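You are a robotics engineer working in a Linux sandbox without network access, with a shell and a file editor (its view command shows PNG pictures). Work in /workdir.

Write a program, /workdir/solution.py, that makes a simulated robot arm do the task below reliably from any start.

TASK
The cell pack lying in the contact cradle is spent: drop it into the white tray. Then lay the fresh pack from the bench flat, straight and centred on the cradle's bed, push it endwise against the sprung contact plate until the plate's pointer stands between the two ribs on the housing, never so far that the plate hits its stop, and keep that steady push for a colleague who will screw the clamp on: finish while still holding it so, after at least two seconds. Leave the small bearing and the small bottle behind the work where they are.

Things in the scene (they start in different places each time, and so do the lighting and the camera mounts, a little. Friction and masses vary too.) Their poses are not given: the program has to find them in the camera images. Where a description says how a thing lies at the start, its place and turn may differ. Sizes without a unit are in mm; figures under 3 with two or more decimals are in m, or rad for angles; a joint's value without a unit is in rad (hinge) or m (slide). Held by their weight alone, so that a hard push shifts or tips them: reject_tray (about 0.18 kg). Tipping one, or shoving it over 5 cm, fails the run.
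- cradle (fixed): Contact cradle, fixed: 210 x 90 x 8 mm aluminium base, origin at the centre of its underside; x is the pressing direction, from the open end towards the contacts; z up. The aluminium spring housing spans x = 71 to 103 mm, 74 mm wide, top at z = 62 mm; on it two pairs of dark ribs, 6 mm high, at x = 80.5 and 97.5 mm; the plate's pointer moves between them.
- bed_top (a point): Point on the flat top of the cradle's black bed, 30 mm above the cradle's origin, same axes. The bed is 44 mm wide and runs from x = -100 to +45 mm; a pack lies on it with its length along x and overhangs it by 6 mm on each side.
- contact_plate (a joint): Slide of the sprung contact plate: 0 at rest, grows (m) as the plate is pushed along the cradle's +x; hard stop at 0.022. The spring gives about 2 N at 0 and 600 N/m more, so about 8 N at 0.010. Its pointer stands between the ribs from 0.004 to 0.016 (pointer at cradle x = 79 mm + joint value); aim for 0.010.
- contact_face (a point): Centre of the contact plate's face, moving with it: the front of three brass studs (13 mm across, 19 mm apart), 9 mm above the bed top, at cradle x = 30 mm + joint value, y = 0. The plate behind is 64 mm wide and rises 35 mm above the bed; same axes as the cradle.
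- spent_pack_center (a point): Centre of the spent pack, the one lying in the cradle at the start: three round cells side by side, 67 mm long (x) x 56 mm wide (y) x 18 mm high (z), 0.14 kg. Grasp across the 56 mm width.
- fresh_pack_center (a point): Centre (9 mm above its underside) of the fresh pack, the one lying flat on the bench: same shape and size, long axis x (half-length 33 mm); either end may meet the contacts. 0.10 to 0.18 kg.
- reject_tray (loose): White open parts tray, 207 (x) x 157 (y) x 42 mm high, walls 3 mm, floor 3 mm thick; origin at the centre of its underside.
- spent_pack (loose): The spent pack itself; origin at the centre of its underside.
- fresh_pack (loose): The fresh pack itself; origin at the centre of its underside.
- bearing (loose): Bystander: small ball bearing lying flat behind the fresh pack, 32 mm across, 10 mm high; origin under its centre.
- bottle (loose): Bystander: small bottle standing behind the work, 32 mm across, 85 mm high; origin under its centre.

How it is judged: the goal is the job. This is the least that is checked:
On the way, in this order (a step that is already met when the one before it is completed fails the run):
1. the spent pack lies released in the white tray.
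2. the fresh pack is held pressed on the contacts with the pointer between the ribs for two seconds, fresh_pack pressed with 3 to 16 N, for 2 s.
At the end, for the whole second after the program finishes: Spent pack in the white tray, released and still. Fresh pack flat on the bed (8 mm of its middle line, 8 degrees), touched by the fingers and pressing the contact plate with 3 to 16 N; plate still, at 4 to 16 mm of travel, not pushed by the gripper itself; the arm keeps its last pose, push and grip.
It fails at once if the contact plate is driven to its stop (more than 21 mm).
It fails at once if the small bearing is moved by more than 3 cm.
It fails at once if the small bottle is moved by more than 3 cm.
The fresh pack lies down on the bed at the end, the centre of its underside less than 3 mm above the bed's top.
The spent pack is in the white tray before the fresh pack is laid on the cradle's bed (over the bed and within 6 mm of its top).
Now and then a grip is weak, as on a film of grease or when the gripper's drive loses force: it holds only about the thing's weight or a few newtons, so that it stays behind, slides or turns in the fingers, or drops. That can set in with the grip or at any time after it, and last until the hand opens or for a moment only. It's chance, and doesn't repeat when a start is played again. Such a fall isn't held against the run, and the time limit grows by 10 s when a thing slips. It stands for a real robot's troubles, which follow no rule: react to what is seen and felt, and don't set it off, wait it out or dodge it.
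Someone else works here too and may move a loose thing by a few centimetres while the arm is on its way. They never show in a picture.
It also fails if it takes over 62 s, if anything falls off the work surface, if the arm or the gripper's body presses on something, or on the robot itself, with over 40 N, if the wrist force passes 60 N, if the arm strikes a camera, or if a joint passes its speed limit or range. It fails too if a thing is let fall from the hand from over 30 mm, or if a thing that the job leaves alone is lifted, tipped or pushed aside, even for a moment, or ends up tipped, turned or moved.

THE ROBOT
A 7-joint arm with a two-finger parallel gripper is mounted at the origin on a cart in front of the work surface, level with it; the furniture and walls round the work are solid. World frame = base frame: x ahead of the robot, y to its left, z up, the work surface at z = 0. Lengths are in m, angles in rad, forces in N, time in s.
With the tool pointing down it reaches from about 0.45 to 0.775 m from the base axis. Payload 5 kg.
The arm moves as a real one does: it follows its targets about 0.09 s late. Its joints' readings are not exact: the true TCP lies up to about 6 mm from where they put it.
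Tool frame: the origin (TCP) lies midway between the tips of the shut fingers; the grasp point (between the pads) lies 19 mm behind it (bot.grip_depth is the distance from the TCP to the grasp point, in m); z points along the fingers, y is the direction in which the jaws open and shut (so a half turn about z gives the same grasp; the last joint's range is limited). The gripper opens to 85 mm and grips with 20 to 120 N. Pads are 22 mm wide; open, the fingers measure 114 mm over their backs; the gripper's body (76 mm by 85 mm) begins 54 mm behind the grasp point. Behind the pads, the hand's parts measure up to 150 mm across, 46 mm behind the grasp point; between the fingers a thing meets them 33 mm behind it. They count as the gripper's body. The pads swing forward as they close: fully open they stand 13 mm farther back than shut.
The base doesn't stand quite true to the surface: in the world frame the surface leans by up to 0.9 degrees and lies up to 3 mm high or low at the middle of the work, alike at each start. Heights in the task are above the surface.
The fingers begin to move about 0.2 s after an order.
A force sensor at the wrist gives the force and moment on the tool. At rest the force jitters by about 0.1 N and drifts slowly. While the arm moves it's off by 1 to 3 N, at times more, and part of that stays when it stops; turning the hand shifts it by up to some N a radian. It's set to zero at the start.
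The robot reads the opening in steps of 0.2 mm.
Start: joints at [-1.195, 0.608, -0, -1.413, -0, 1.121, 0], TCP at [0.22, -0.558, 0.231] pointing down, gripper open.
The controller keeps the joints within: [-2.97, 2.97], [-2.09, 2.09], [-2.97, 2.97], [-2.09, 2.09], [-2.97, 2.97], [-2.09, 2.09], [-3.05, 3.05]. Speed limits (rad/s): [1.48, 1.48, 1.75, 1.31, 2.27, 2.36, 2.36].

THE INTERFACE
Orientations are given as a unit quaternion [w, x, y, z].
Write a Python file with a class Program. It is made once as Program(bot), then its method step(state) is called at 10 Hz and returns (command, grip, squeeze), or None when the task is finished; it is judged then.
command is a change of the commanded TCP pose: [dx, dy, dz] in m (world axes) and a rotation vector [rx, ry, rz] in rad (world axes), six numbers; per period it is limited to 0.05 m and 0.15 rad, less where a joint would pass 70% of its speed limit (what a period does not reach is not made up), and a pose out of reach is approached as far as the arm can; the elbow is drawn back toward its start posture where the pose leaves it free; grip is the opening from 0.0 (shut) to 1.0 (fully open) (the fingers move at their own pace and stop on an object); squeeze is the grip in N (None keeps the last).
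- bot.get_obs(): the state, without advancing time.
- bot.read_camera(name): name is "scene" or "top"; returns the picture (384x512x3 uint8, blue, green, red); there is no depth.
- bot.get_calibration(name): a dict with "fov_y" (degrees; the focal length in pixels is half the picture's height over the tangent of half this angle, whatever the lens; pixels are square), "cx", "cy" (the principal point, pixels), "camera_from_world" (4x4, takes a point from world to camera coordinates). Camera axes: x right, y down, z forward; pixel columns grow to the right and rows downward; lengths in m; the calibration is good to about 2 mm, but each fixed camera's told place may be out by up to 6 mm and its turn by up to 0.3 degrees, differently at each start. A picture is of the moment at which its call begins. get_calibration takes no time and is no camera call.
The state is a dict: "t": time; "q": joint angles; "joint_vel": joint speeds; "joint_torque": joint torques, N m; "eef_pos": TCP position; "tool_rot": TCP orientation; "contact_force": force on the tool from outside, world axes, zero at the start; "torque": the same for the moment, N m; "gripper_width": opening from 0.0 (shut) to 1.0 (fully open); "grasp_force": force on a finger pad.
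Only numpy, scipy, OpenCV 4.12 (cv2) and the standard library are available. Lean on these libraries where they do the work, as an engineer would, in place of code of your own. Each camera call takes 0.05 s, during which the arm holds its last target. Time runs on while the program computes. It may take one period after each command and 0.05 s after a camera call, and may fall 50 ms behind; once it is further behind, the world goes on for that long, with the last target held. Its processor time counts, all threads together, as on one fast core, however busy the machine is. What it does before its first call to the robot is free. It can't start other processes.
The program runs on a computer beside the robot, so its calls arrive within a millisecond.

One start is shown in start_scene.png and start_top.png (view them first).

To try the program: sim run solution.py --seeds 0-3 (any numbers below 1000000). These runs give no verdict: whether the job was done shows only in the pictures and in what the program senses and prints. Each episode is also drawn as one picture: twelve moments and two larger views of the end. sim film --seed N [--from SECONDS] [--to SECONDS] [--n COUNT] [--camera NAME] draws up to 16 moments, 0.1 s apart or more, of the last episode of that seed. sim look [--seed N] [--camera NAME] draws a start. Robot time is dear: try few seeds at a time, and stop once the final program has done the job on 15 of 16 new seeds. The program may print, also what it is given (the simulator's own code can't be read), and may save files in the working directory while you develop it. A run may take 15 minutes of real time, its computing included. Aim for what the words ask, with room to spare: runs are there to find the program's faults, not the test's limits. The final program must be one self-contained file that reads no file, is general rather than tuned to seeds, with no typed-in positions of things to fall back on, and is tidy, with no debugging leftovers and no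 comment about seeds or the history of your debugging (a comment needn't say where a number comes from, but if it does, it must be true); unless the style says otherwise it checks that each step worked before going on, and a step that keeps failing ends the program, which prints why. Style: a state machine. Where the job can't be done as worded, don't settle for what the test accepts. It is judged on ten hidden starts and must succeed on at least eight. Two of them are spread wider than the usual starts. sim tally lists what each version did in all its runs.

View /workdir/start_scene.png

View /workdir/start_top.png

```bash
cd /workdir; ls -la; sim --help; sim run --help; sim look --help; sim film --help; nproc; python3 -V
```

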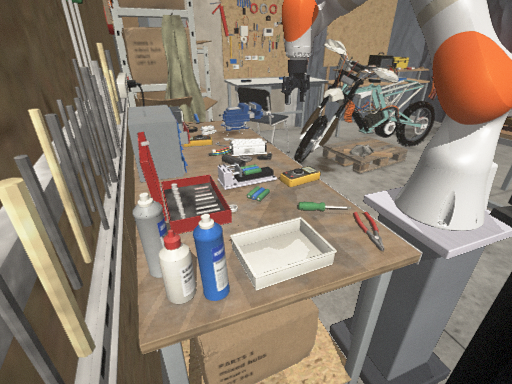

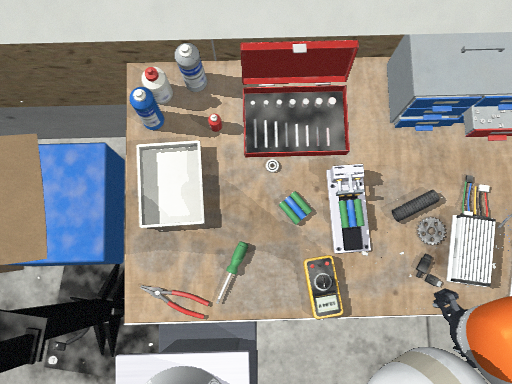

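```text
total 704
drwxr-xr-x  3 agent agent   4096 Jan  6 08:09 .
drwxr-xr-x 23 root  root    4096 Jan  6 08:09 ..
drwxr-xr-x  2 agent agent   4096 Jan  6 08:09 pics
-rw-r--r--  1 agent agent 365730 Jan  1  1970 start_scene.png
-rw-r--r--  1 agent agent 336845 Jan  1  1970 start_top.png
usage: sim [-h] {run,look,film,tally} ...

positional arguments:
  {run,look,film,tally}

options:
  -h, --help            show this help message and exit
usage: sim run [-h] [--seeds SEEDS] [--film] program

positional arguments:
  program

options:
  -h, --help     show this help message and exit
  --seeds SEEDS
  --film
usage: sim look [-h] [--seed SEED] [--camera CAMERA]

options:
  -h, --help       show this help message and exit
  --seed SEED
  --camera CAMERA
usage: sim film [-h] [--seed SEED] [--from START] [--to STOP] [--n N]
                [--camera CAMERA]

options:
  -h, --help       show this help message and exit
  --seed SEED
  --from START
  --to STOP
  --n N
  --camera CAMERA
4
Python 3.13.15
```

```bash
cd /workdir; for s in 0 1 2; do sim look --seed $s; done; sim look --seed 3 --camera top; ls -la pics; python3 -c "import cv2,scipy,numpy;print(cv2.__version__,scipy.__version__,numpy.__version__)"; sim tally
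```

```text
picture: /workdir/pics/look_1.png
picture: /workdir/pics/look_2.png
picture: /workdir/pics/look_3.png
picture: /workdir/pics/look_4.png
total 1408
drwxr-xr-x 2 agent agent   4096 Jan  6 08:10 .
drwxr-xr-x 3 agent agent   4096 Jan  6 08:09 ..
-rw-r--r-- 1 agent agent 359019 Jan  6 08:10 look_1.png
-rw-r--r-- 1 agent agent 363186 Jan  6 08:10 look_2.png
-rw-r--r-- 1 agent agent 372896 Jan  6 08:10 look_3.png
-rw-r--r-- 1 agent agent 329002 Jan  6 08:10 look_4.png
4.12.0 1.16.1 2.3.5
no runs yet
```

```bash
cd /workdir; mkdir -p data; cat > capture.py <<'E'
import numpy as np, pickle, os, glob
class Program:
    def __init__(self, bot):
        self.bot=bot
    def step(self, s):
        b=self.bot
        d={'s':s,'gd':b.grip_depth}
        for n in('top','scene'):
            d[n]=[b.read_camera(n) for _ in range(3)]
            d[n+'_cal']=b.get_calibration(n)
        k=len(glob.glob('/workdir/data/cap_*.pkl'))
        pickle.dump(d,open('/workdir/data/cap_%02d.pkl'%k,'wb'))
        print(k,s,d['top_cal'],d['scene_cal'],b.grip_depth, [a for a in dir(b) if a[0]!='_'])
        return None
E
time sim run capture.py --seeds 0-1; ls data
```

```text
seed 0: ran (1.6 s)
  peaks (forces smoothed over 0.04 s; joint_speed as a share of its limit): {'wrist_N': 0.03, 'joint_speed': 0.0}
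  printed:
    0 {'t': 0.0, 'q': array([-1.19500148e+00,  6.07799372e-01,  2.90711573e-06, -1.41319911e+00,
            9.58536186e-09,  1.12059611e+00,  2.71359278e-06]), 'joint_vel': array([-0.00321485, -0.00116775, -0.00288936,  0.00017188,  0.00145697,
            0.00555236,  0.00042226]), 'joint_torque': array([-8.36059797e-03, -5.89018140e+01, -5.12785009e-01,  2.36823791e+01,
           -6.39779071e-01,  3.53538486e-02,  6.47155277e-03]), 'eef_pos': array([ 0.2202048 , -0.55811913,  0.23132179]), 'tool_rot': array([-1.23407156e-06,  8.26744130e-01, -5.62578122e-01, -3.30401691e-07]), 'contact_force': array([0., 0., 0.]), 'torque': array([-0.00446669, -0.00288922, -0.00671861]), 'grasp_force': 0.0, 'gripper_width': 1.0009953161592504} {'fov_y': 38.65302931253552, 'cx': 257.2907436159173, 'cy': 191.55462906084938, 'camera_from_world': array([[ 0.0025999 , -0.99991836,  0.01251055, -0.16888707],
           [-0.98894715, -0.00442562, -0.14820239,  0.53467078],
           [ 0.14824566, -0.01198696, -0.98887792,  1.28623094],
           [ 0.        ,  0.        ,  0.        ,  1.        ]])} {'fov_y': 68.82753784283523, 'cx': 256.2477104302199, 'cy': 195.3256569975836, 'camera_from_world': array([[-0.91570636,  0.40098191, -0.02636991,  0.53947745],
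           [ 0.20562803,  0.41118288, -0.88805729,  0.0234488 ],
           [-0.34525206, -0.8186221 , -0.4589759 ,  0.88881721],
           [ 0.        ,  0.        ,  0.        ,  1.        ]])} 0.0187 ['PlanningError', 'get_calibration', 'get_obs', 'grip_depth', 'read_camera']
seed 1: ran (1.6 s)
  peaks (forces smoothed over 0.04 s; joint_speed as a share of its limit): {'wrist_N': 0.03, 'joint_speed': 0.0}
  printed:
    1 {'t': 0.0, 'q': array([-1.19499970e+00,  6.07801005e-01,  4.21195864e-07, -1.41320088e+00,
            5.13132919e-07,  1.12060083e+00, -8.09741094e-07]), 'joint_vel': array([-2.73371631e-03,  5.41522570e-05,  3.38791690e-03,  3.01822664e-03,
            1.86997398e-03,  3.05491552e-03,  1.36487704e-03]), 'joint_torque': array([-7.44433806e-03, -5.88949961e+01, -5.09507423e-01,  2.36904950e+01,
           -6.33705823e-01,  3.79723783e-02,  6.36480367e-03]), 'eef_pos': array([ 0.22020371, -0.55811691,  0.23132017]), 'tool_rot': array([-3.11953132e-06,  8.26744987e-01, -5.62576863e-01, -3.95996804e-06]), 'contact_force': array([0., 0., 0.]), 'torque': array([ 0.00662999, -0.01516911,  0.00448793]), 'grasp_force': 0.0, 'gripper_width': 1.0009953161592504} {'fov_y': 38.65302931253552, 'cx': 257.2907436159173, 'cy': 191.55462906084938, 'camera_from_world': array([[-0.0192248 , -0.99970743,  0.01467859, -0.17507441],
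           [-0.99211172,  0.01725565, -0.12416348,  0.50592533],
           [ 0.12387386, -0.01694982, -0.9921532 ,  1.29366868],
           [ 0.        ,  0.        ,  0.        ,  1.        ]])} {'fov_y': 68.82753784283523, 'cx': 256.2477104302199, 'cy': 195.3256569975836, 'camera_from_world': array([[-0.93147892,  0.36367676, -0.00928641,  0.57155953],
           [ 0.18218116,  0.44421827, -0.87720018,  0.01184167],
           [-0.31489213, -0.81878528, -0.48003501,  0.89544625],
           [ 0.        ,  0.        ,  0.        ,  1.        ]])} 0.0187 ['PlanningError', 'get_calibration', 'get_obs', 'grip_depth', 'read_camera']
2 run
cap_00.pkl
cap_01.pkl

real	0m10.038s
user	0m0.024s
sys	0m0.014s
```

```bash
cd /workdir; sed -i 's/^        print(k.*/        print(k)/' capture.py; sim run capture.py --seeds 2-23 | grep -c ran; cat > mont.py <<'E'
import pickle,cv2,numpy as np,glob
D=[pickle.load(open(f,'rb')) for f in sorted(glob.glob('data/cap_*.pkl'))]
for j in range(2):
    ims=[d['top'][0] for d in D[12*j:12*j+12]]
    cv2.imwrite(f'm_top{j}.png',np.vstack([np.hstack(ims[3*i:3*i+3]) for i in range(4)]))
d=D[0]
cv2.imwrite('z_top.png',cv2.resize(d['top'][0][100:300,110:410],None,fx=5,fy=5,interpolation=cv2.INTER_CUBIC))
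cv2.imwrite('z_scene.png',cv2.resize(d['scene'][0][120:300,170:380],None,fx=6,fy=6,interpolation=cv2.INTER_CUBIC))
print(np.std(d['top'][0].astype(float)-d['top'][1]))
for d in D:
    o=[]
    for n in('top','scene'):
        T=np.linalg.inv(d[n+'_cal']['camera_from_world']); o+=[T[:3,3].round(3),round(d[n+'_cal']['fov_y'],2)]
    print(*o)
E
python3 mont.py
```

View /workdir/m_top0.png

View /workdir/m_top1.png

View /workdir/z_top.png

View /workdir/z_scene.png

```text
22
3.141356259641087
[ 0.339 -0.151  1.353] 38.65 [0.796 0.502 0.443] 68.83
[ 0.338 -0.162  1.349] 38.65 [0.812 0.52  0.446] 68.83
[ 0.34  -0.17   1.373] 38.65 [0.801 0.513 0.456] 68.83
[ 0.324 -0.169  1.378] 38.65 [0.791 0.501 0.452] 68.83
[ 0.341 -0.164  1.346] 38.65 [0.807 0.524 0.467] 68.83
[ 0.315 -0.163  1.375] 38.65 [0.803 0.529 0.444] 68.83
[ 0.323 -0.182  1.377] 38.65 [0.814 0.53  0.468] 68.83
[ 0.34  -0.153  1.346] 38.65 [0.782 0.508 0.44 ] 68.83
[ 0.312 -0.168  1.373] 38.65 [0.793 0.534 0.443] 68.83
[ 0.314 -0.157  1.367] 38.65 [0.781 0.521 0.463] 68.83
[ 0.327 -0.167  1.379] 38.65 [0.783 0.523 0.442] 68.83
[ 0.316 -0.165  1.347] 38.65 [0.783 0.526 0.464] 68.83
[ 0.319 -0.171  1.378] 38.65 [0.812 0.517 0.458] 68.83
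[ 0.339 -0.177  1.356] 38.65 [0.8   0.52  0.445] 68.83
[ 0.315 -0.168  1.347] 38.65 [0.802 0.517 0.441] 68.83
[ 0.318 -0.179  1.346] 38.65 [0.777 0.515 0.44 ] 68.83
[ 0.312 -0.168  1.378] 38.65 [0.793 0.497 0.46 ] 68.83
[ 0.336 -0.155  1.344] 38.65 [0.804 0.509 0.447] 68.83
[ 0.309 -0.175  1.372] 38.65 [0.803 0.515 0.463] 68.83
[ 0.32  -0.172  1.375] 38.65 [0.8   0.497 0.459] 68.83
[ 0.345 -0.157  1.373] 38.65 [0.785 0.509 0.441] 68.83
[ 0.337 -0.174  1.383] 38.65 [0.792 0.513 0.478] 68.83
[ 0.341 -0.171  1.383] 38.65 [0.777 0.526 0.451] 68.83
[ 0.322 -0.162  1.376] 38.65 [0.792 0.497 0.449] 68.83
```

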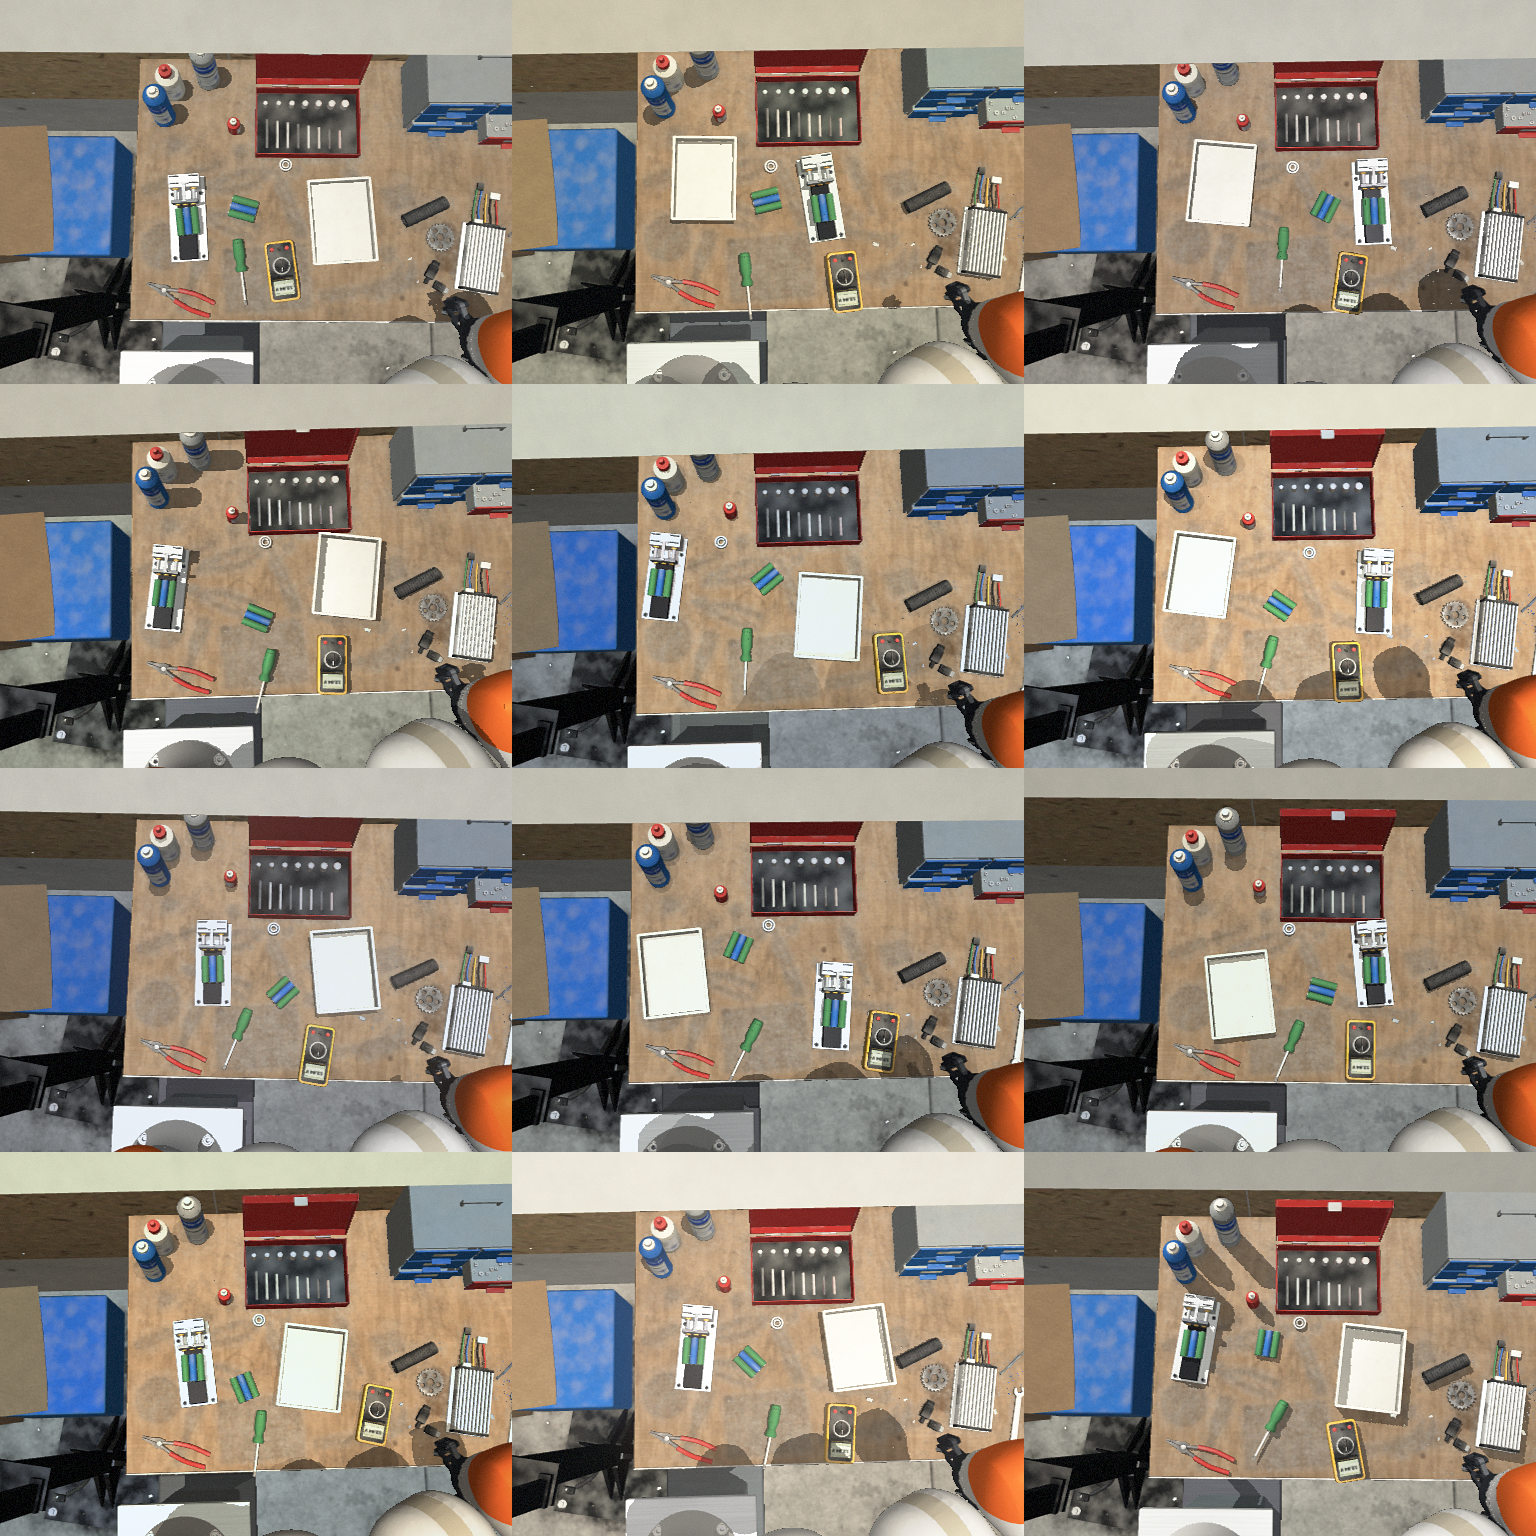

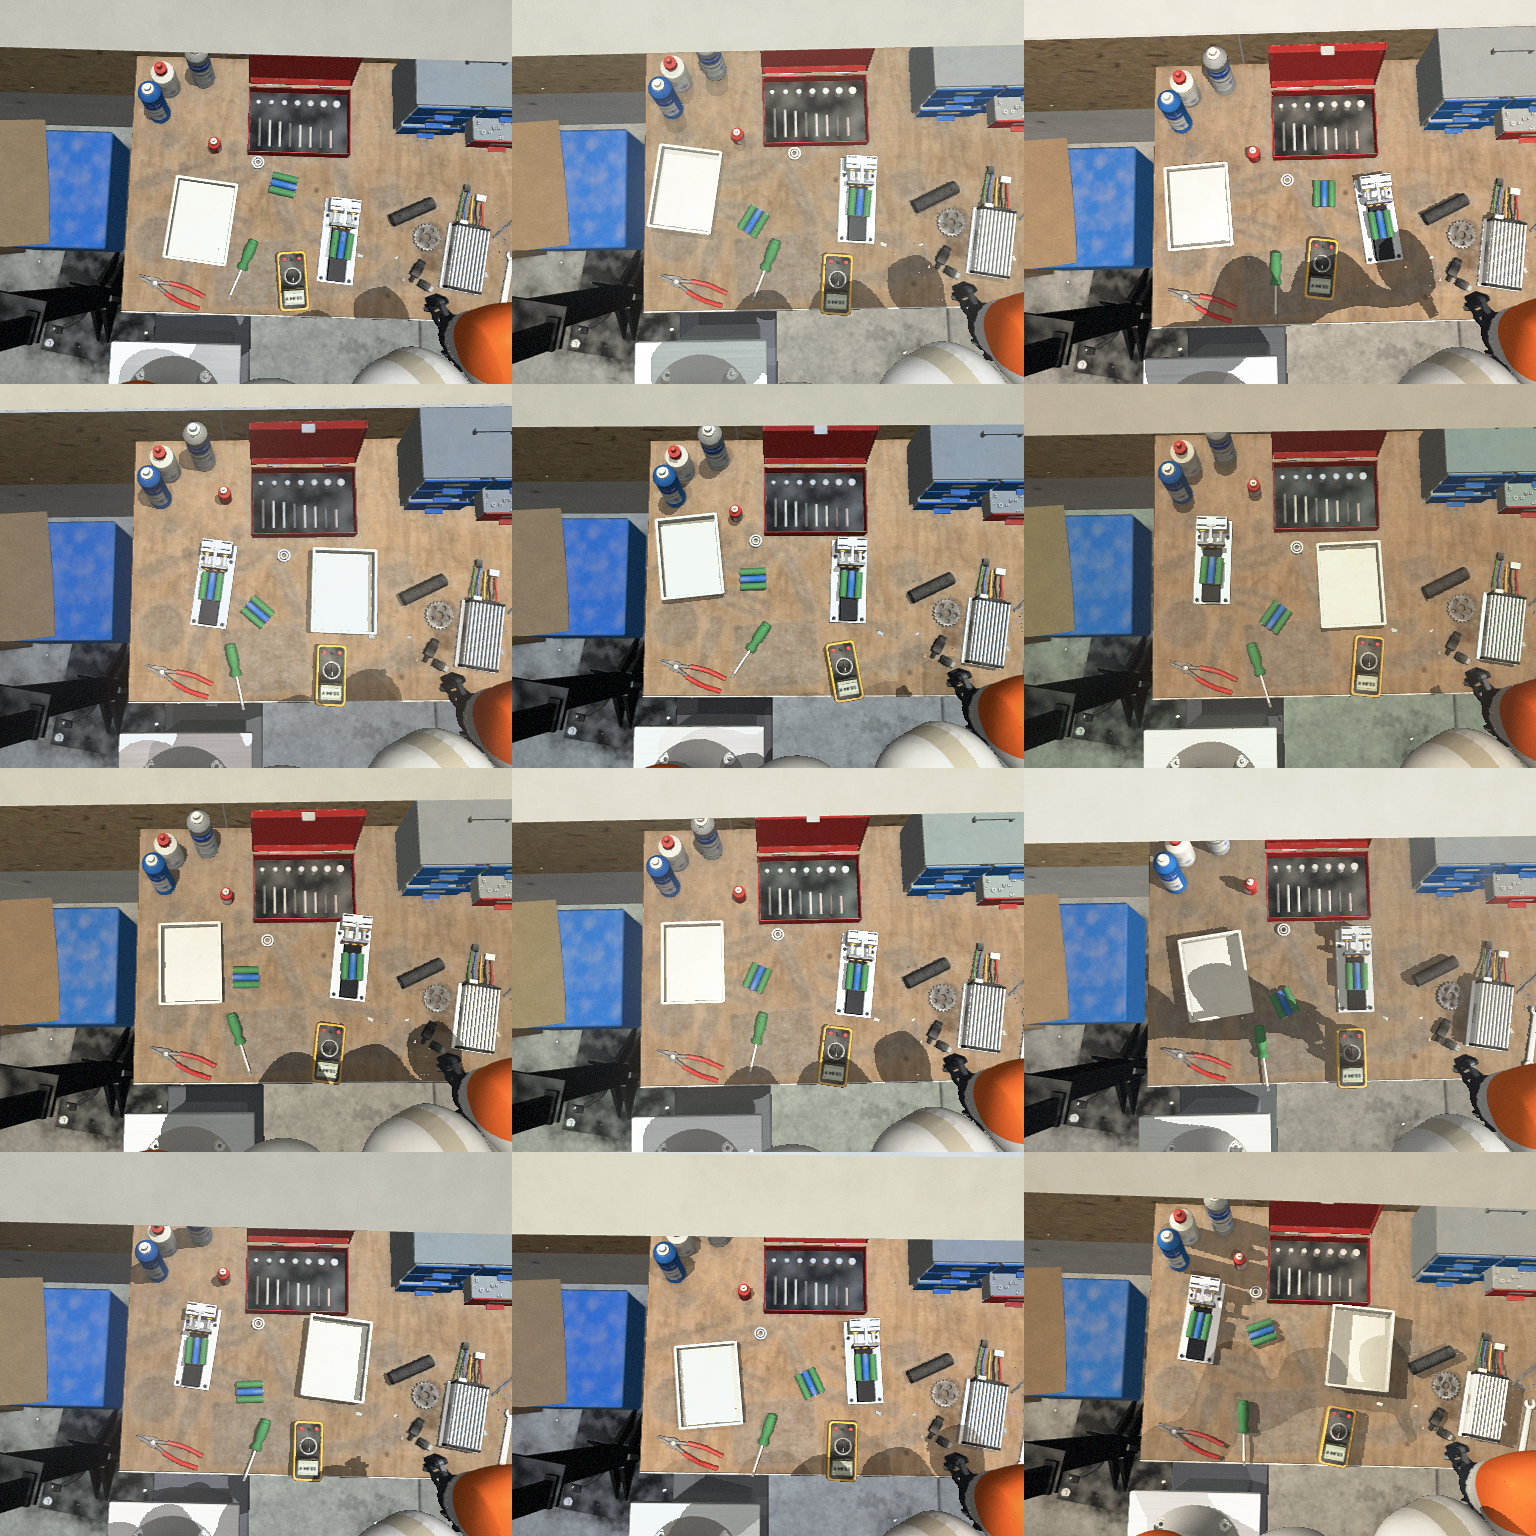

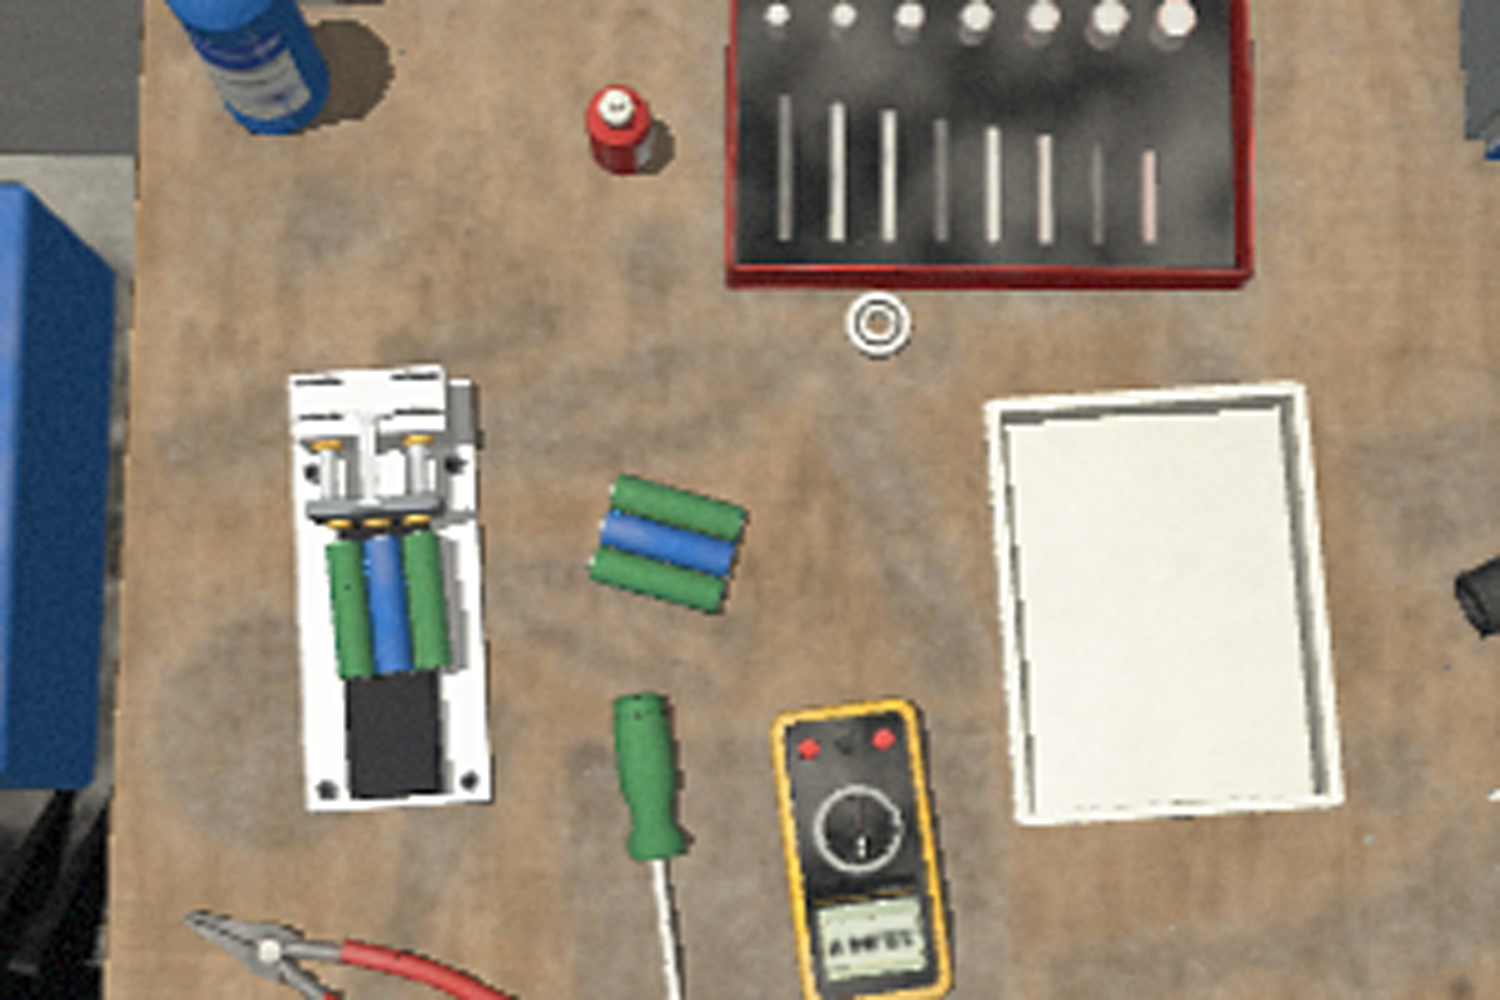

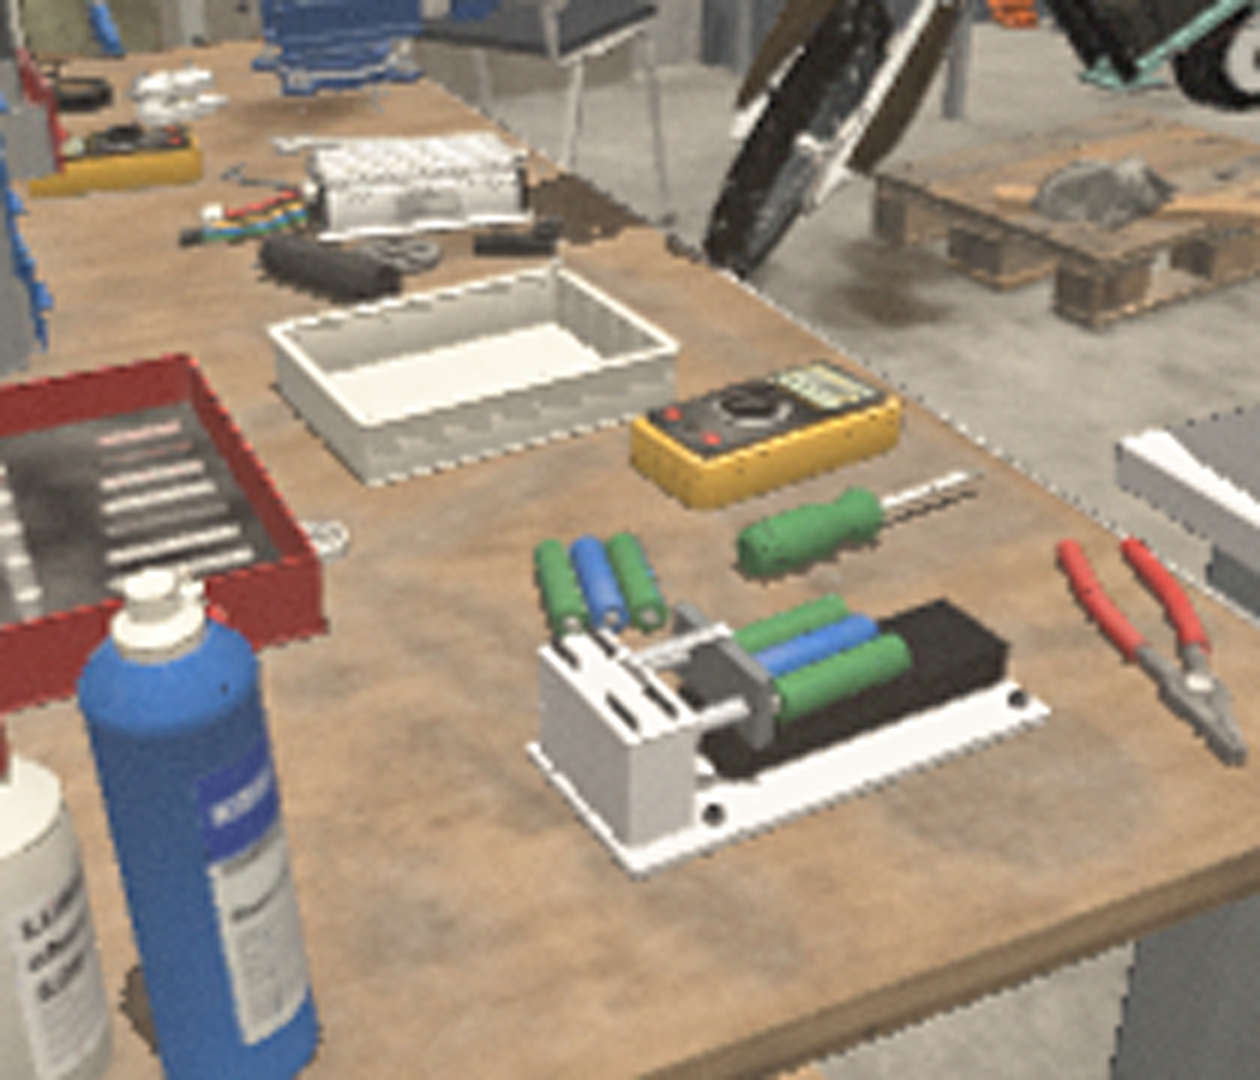

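```bash
cd /workdir; cat > z.py <<'E'
import pickle,cv2,numpy as np,glob
D=[pickle.load(open(f,'rb')) for f in sorted(glob.glob('data/cap_*.pkl'))]
ims=[cv2.resize(d['scene'][0][130:300,160:380],None,fx=2,fy=2,interpolation=cv2.INTER_CUBIC) for d in D]
cv2.imwrite('m_scene.png',np.vstack([np.hstack(ims[4*i:4*i+4]) for i in range(6)]))
E
python3 z.py
cat > vis.py <<'E'
import cv2
import numpy as np
from scipy.optimize import minimize
cv2.setNumThreads(1)

PACK_LENGTH, PACK_WIDTH, CELL_RADIUS = 0.067, 0.056, 0.009
CELL_PITCH = 0.019
BED_TOP, BED_WIDTH, BED_END = 0.030, 0.044, -0.100
BASE_HALF, BASE_TOP = (0.105, 0.045), 0.008
TRAY_HALF, TRAY_RIM, TRAY_FLOOR = (0.1035, 0.0785), 0.042, 0.003
REACH = (0.40, 0.82)

def heading(yaw):
    return np.array([np.cos(yaw), np.sin(yaw), 0.0])

def across(yaw):
    return heading(yaw + np.pi / 2)

def place(poses, points):
    """World positions (n, m, 3) of m body points for n poses (x, y, yaw)."""
    x, y, yaw = np.atleast_2d(poses).T[:, :, None]
    c, s = np.cos(yaw), np.sin(yaw)
    px, py, pz = np.atleast_2d(points).T
    return np.stack([x + c * px - s * py, y + s * px + c * py, pz + 0 * x], axis=-1)

def local(pose, point):
    d = np.array([point[0] - pose[0], point[1] - pose[1], 0.0])
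    return np.array([d @ heading(pose[2]), d @ across(pose[2])])

class View:
    def __init__(self, image, cal):
        self.image = image
        f = image.shape[0] / 2 / np.tan(np.radians(cal["fov_y"]) / 2)
        K = np.array([[f, 0, cal["cx"]], [0, f, cal["cy"]], [0, 0, 1]])
        self.P = K @ np.asarray(cal["camera_from_world"])[:3]
        b, g, r = cv2.split(image.astype(np.float32))
        total = b + g + r + 30
        self.green = np.clip((g - np.maximum(r, b)) / total / 0.12, 0, 1)
        self.blue = np.clip((b - np.maximum(r, g)) / total / 0.12, 0, 1)
        self.light = np.log(np.minimum(np.minimum(b, g), r) + 15)

    def project(self, points):
        h = points @ self.P[:, :3].T + self.P[:, 3]
        return h[..., :2] / h[..., 2:]

    def on_plane(self, pixels, z):
        H = np.column_stack([self.P[:, 0], self.P[:, 1], self.P[:, 2] * z + self.P[:, 3]])
        return cv2.perspectiveTransform(np.asarray(pixels, float).reshape(-1, 1, 2), np.linalg.inv(H))[:, 0]

    def sample(self, layer, poses, points):
        uv = self.project(place(poses, points)).astype(np.float32)
        return cv2.remap(layer, uv, None, cv2.INTER_LINEAR, borderMode=cv2.BORDER_REPLICATE)

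def grid(xs, ys, zs):
    return np.stack(np.meshgrid(xs, ys, zs), axis=-1).reshape(-1, 3)

def climb(score, pose, span, turn, rounds=5):
    """Pose with the best score near a guess, by ever finer grids."""
    steps = np.linspace(-1, 1, 7)
    pose = np.asarray(pose, float)
    for _ in range(rounds):
        poses = pose + grid(steps * span, steps * span, steps * turn)
        values = score(poses)
        pose = poses[values.argmax()]
        span, turn = span * 0.45, turn * 0.45
    return pose, float(values.max())

def outline(x0, x1, half_y, z, inset, n=10):
    """Points round a level rectangle drawn in by inset: sides, then ends."""
    xs, ys = np.linspace(x0 + 0.006, x1 - 0.006, n), np.linspace(0.006 - half_y, half_y - 0.006, n)
    return np.vstack([grid(xs, [inset - half_y, half_y - inset], [z]), grid([x0 + inset, x1 - inset], ys, [z])])

def pack_score(view, z):
    xs = np.linspace(-0.030, 0.030, 9)
    mid = grid(xs, [-0.006, 0, 0.006], [z])
    outer = grid(xs, [-0.025, -0.019, -0.013, 0.013, 0.019, 0.025], [z])
    rim = outline(-PACK_LENGTH / 2, PACK_LENGTH / 2, PACK_WIDTH / 2, z, -0.003)
    colour = view.green + view.blue
    def score(poses):
        return (np.minimum(view.sample(view.blue, poses, mid).mean(1), 1) + view.sample(view.green, poses, outer).mean(1)) / 2 - view.sample(colour, poses, rim).mean(1) / 2
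    return score

def find_packs(view, z):
    n, labels, stats, centres = cv2.connectedComponentsWithStats((view.blue > 0.5).astype(np.uint8))
    found = []
    for i in range(1, n):
        if not 40 < stats[i, cv2.CC_STAT_AREA] < 450:
            continue
        xy = view.on_plane(np.argwhere(labels == i)[:, ::-1], z)
        centre = xy.mean(0)
        if not REACH[0] < np.hypot(*centre) < REACH[1]:
            continue
        axis = np.linalg.eigh(np.cov(xy.T))[1][:, 1]
        pose, value = climb(pack_score(view, z), [*centre, np.arctan2(axis[1], axis[0])], 0.004, 0.1, 4)
        found.append((pose, value))
    return found
E
cat > t1.py <<'E'
import pickle,glob,time
from vis import *
D=[pickle.load(open(f,'rb')) for f in sorted(glob.glob('data/cap_*.pkl'))]
for i,d in enumerate(D):
    t=time.time()
    v=View(d['top'][0],d['top_cal'])
    r=find_packs(v,0.009)
    print(i,round(time.time()-t,3),[(p.round(3).tolist(),round(s,2)) for p,s in r])
rows=[]
for i in (0,6,20,23):
    v=View(D[i]['top'][0],D[i]['top_cal'])
    a=np.dstack([v.blue,v.green,0*v.blue])*255
    l=cv2.cvtColor(((v.light-2.7)/2.9*255).clip(0,255).astype(np.uint8),cv2.COLOR_GRAY2BGR)
    rows.append(np.hstack([a.astype(np.uint8)[110:290,120:400],l[110:290,120:400]]))
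cv2.imwrite('o.png',cv2.resize(np.vstack(rows),None,fx=2.5,fy=2.5,interpolation=cv2.INTER_NEAREST))
E
python3 t1.py
```

View /workdir/m_scene.png

View /workdir/o.png

```text
0 0.169 [([0.498, -0.132, 1.299], 0.99), ([0.467, 0.005, -3.026], 0.98)]
1 0.087 [([0.485, -0.177, 1.804], 0.98), ([0.464, -0.316, -3.03], 0.97)]
2 0.033 [([0.482, -0.289, 2.671], 0.98), ([0.469, -0.411, -3.124], 0.97)]
3 0.03 [([0.486, 0.057, 3.017], 0.98), ([0.418, -0.176, 1.136], 0.99)]
4 0.033 [([0.534, 0.08, 2.998], 0.97), ([0.536, -0.182, 2.213], 0.99)]
5 0.031 [([0.48, -0.421, 3.081], 0.98), ([0.455, -0.177, 0.938], 0.98)]
6 0.03 [([0.492, -0.076, -3.094], 0.96), ([0.438, -0.255, 2.333], 0.97)]
7 0.03 [([0.549, -0.127, 2.728], 0.99), ([0.383, -0.36, 3.037], 0.98)]
8 0.03 [([0.508, -0.397, -3.115], 0.97), ([0.455, -0.265, 1.318], 0.99)]
9 0.03 [([0.477, -0.028, -3.09], 0.97), ([0.426, -0.155, -2.787], 0.97)]
10 0.03 [([0.511, -0.01, 3.05], 0.95), ([0.48, -0.149, 0.777], 0.96)]
11 0.03 [([0.538, 0.042, 3.031], 0.95), ([0.541, -0.142, 2.993], 0.98)]
12 0.031 [([0.549, -0.251, 1.342], 0.98), ([0.4, -0.398, 2.999], 0.98)]
13 0.031 [([0.483, -0.394, 3.029], 0.96), ([0.443, -0.13, 2.564], 0.97)]
14 0.03 [([0.536, -0.279, 3.108], 0.98), ([0.456, -0.415, -3.004], 0.97)]
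15 0.03 [([0.501, -0.057, 3.007], 0.96), ([0.438, -0.171, 0.86], 0.97)]
16 0.03 [([0.496, -0.384, 3.055], 0.97), ([0.51, -0.137, 1.618], 0.99)]
17 0.031 [([0.525, -0.003, 3.053], 0.93), ([0.409, -0.159, 2.509], 0.95)]
18 0.031 [([0.51, -0.403, 3.065], 0.98), ([0.485, -0.135, 1.562], 0.99)]
19 0.03 [([0.49, -0.147, 2.72], 0.96), ([0.487, -0.398, 3.002], 0.97)]
20 0.028 [([0.479, -0.39, 3.126], 0.85), ([0.416, -0.206, -2.709], 0.97)]
21 0.029 [([0.53, -0.033, 3.072], 0.96), ([0.429, -0.171, 1.637], 0.97)]
22 0.029 [([0.488, -0.422, -3.098], 0.98), ([0.446, -0.281, -2.707], 0.98)]
23 0.03 [([0.563, 0.005, 2.965], 0.95), ([0.549, -0.153, 1.949], 0.98)]
```

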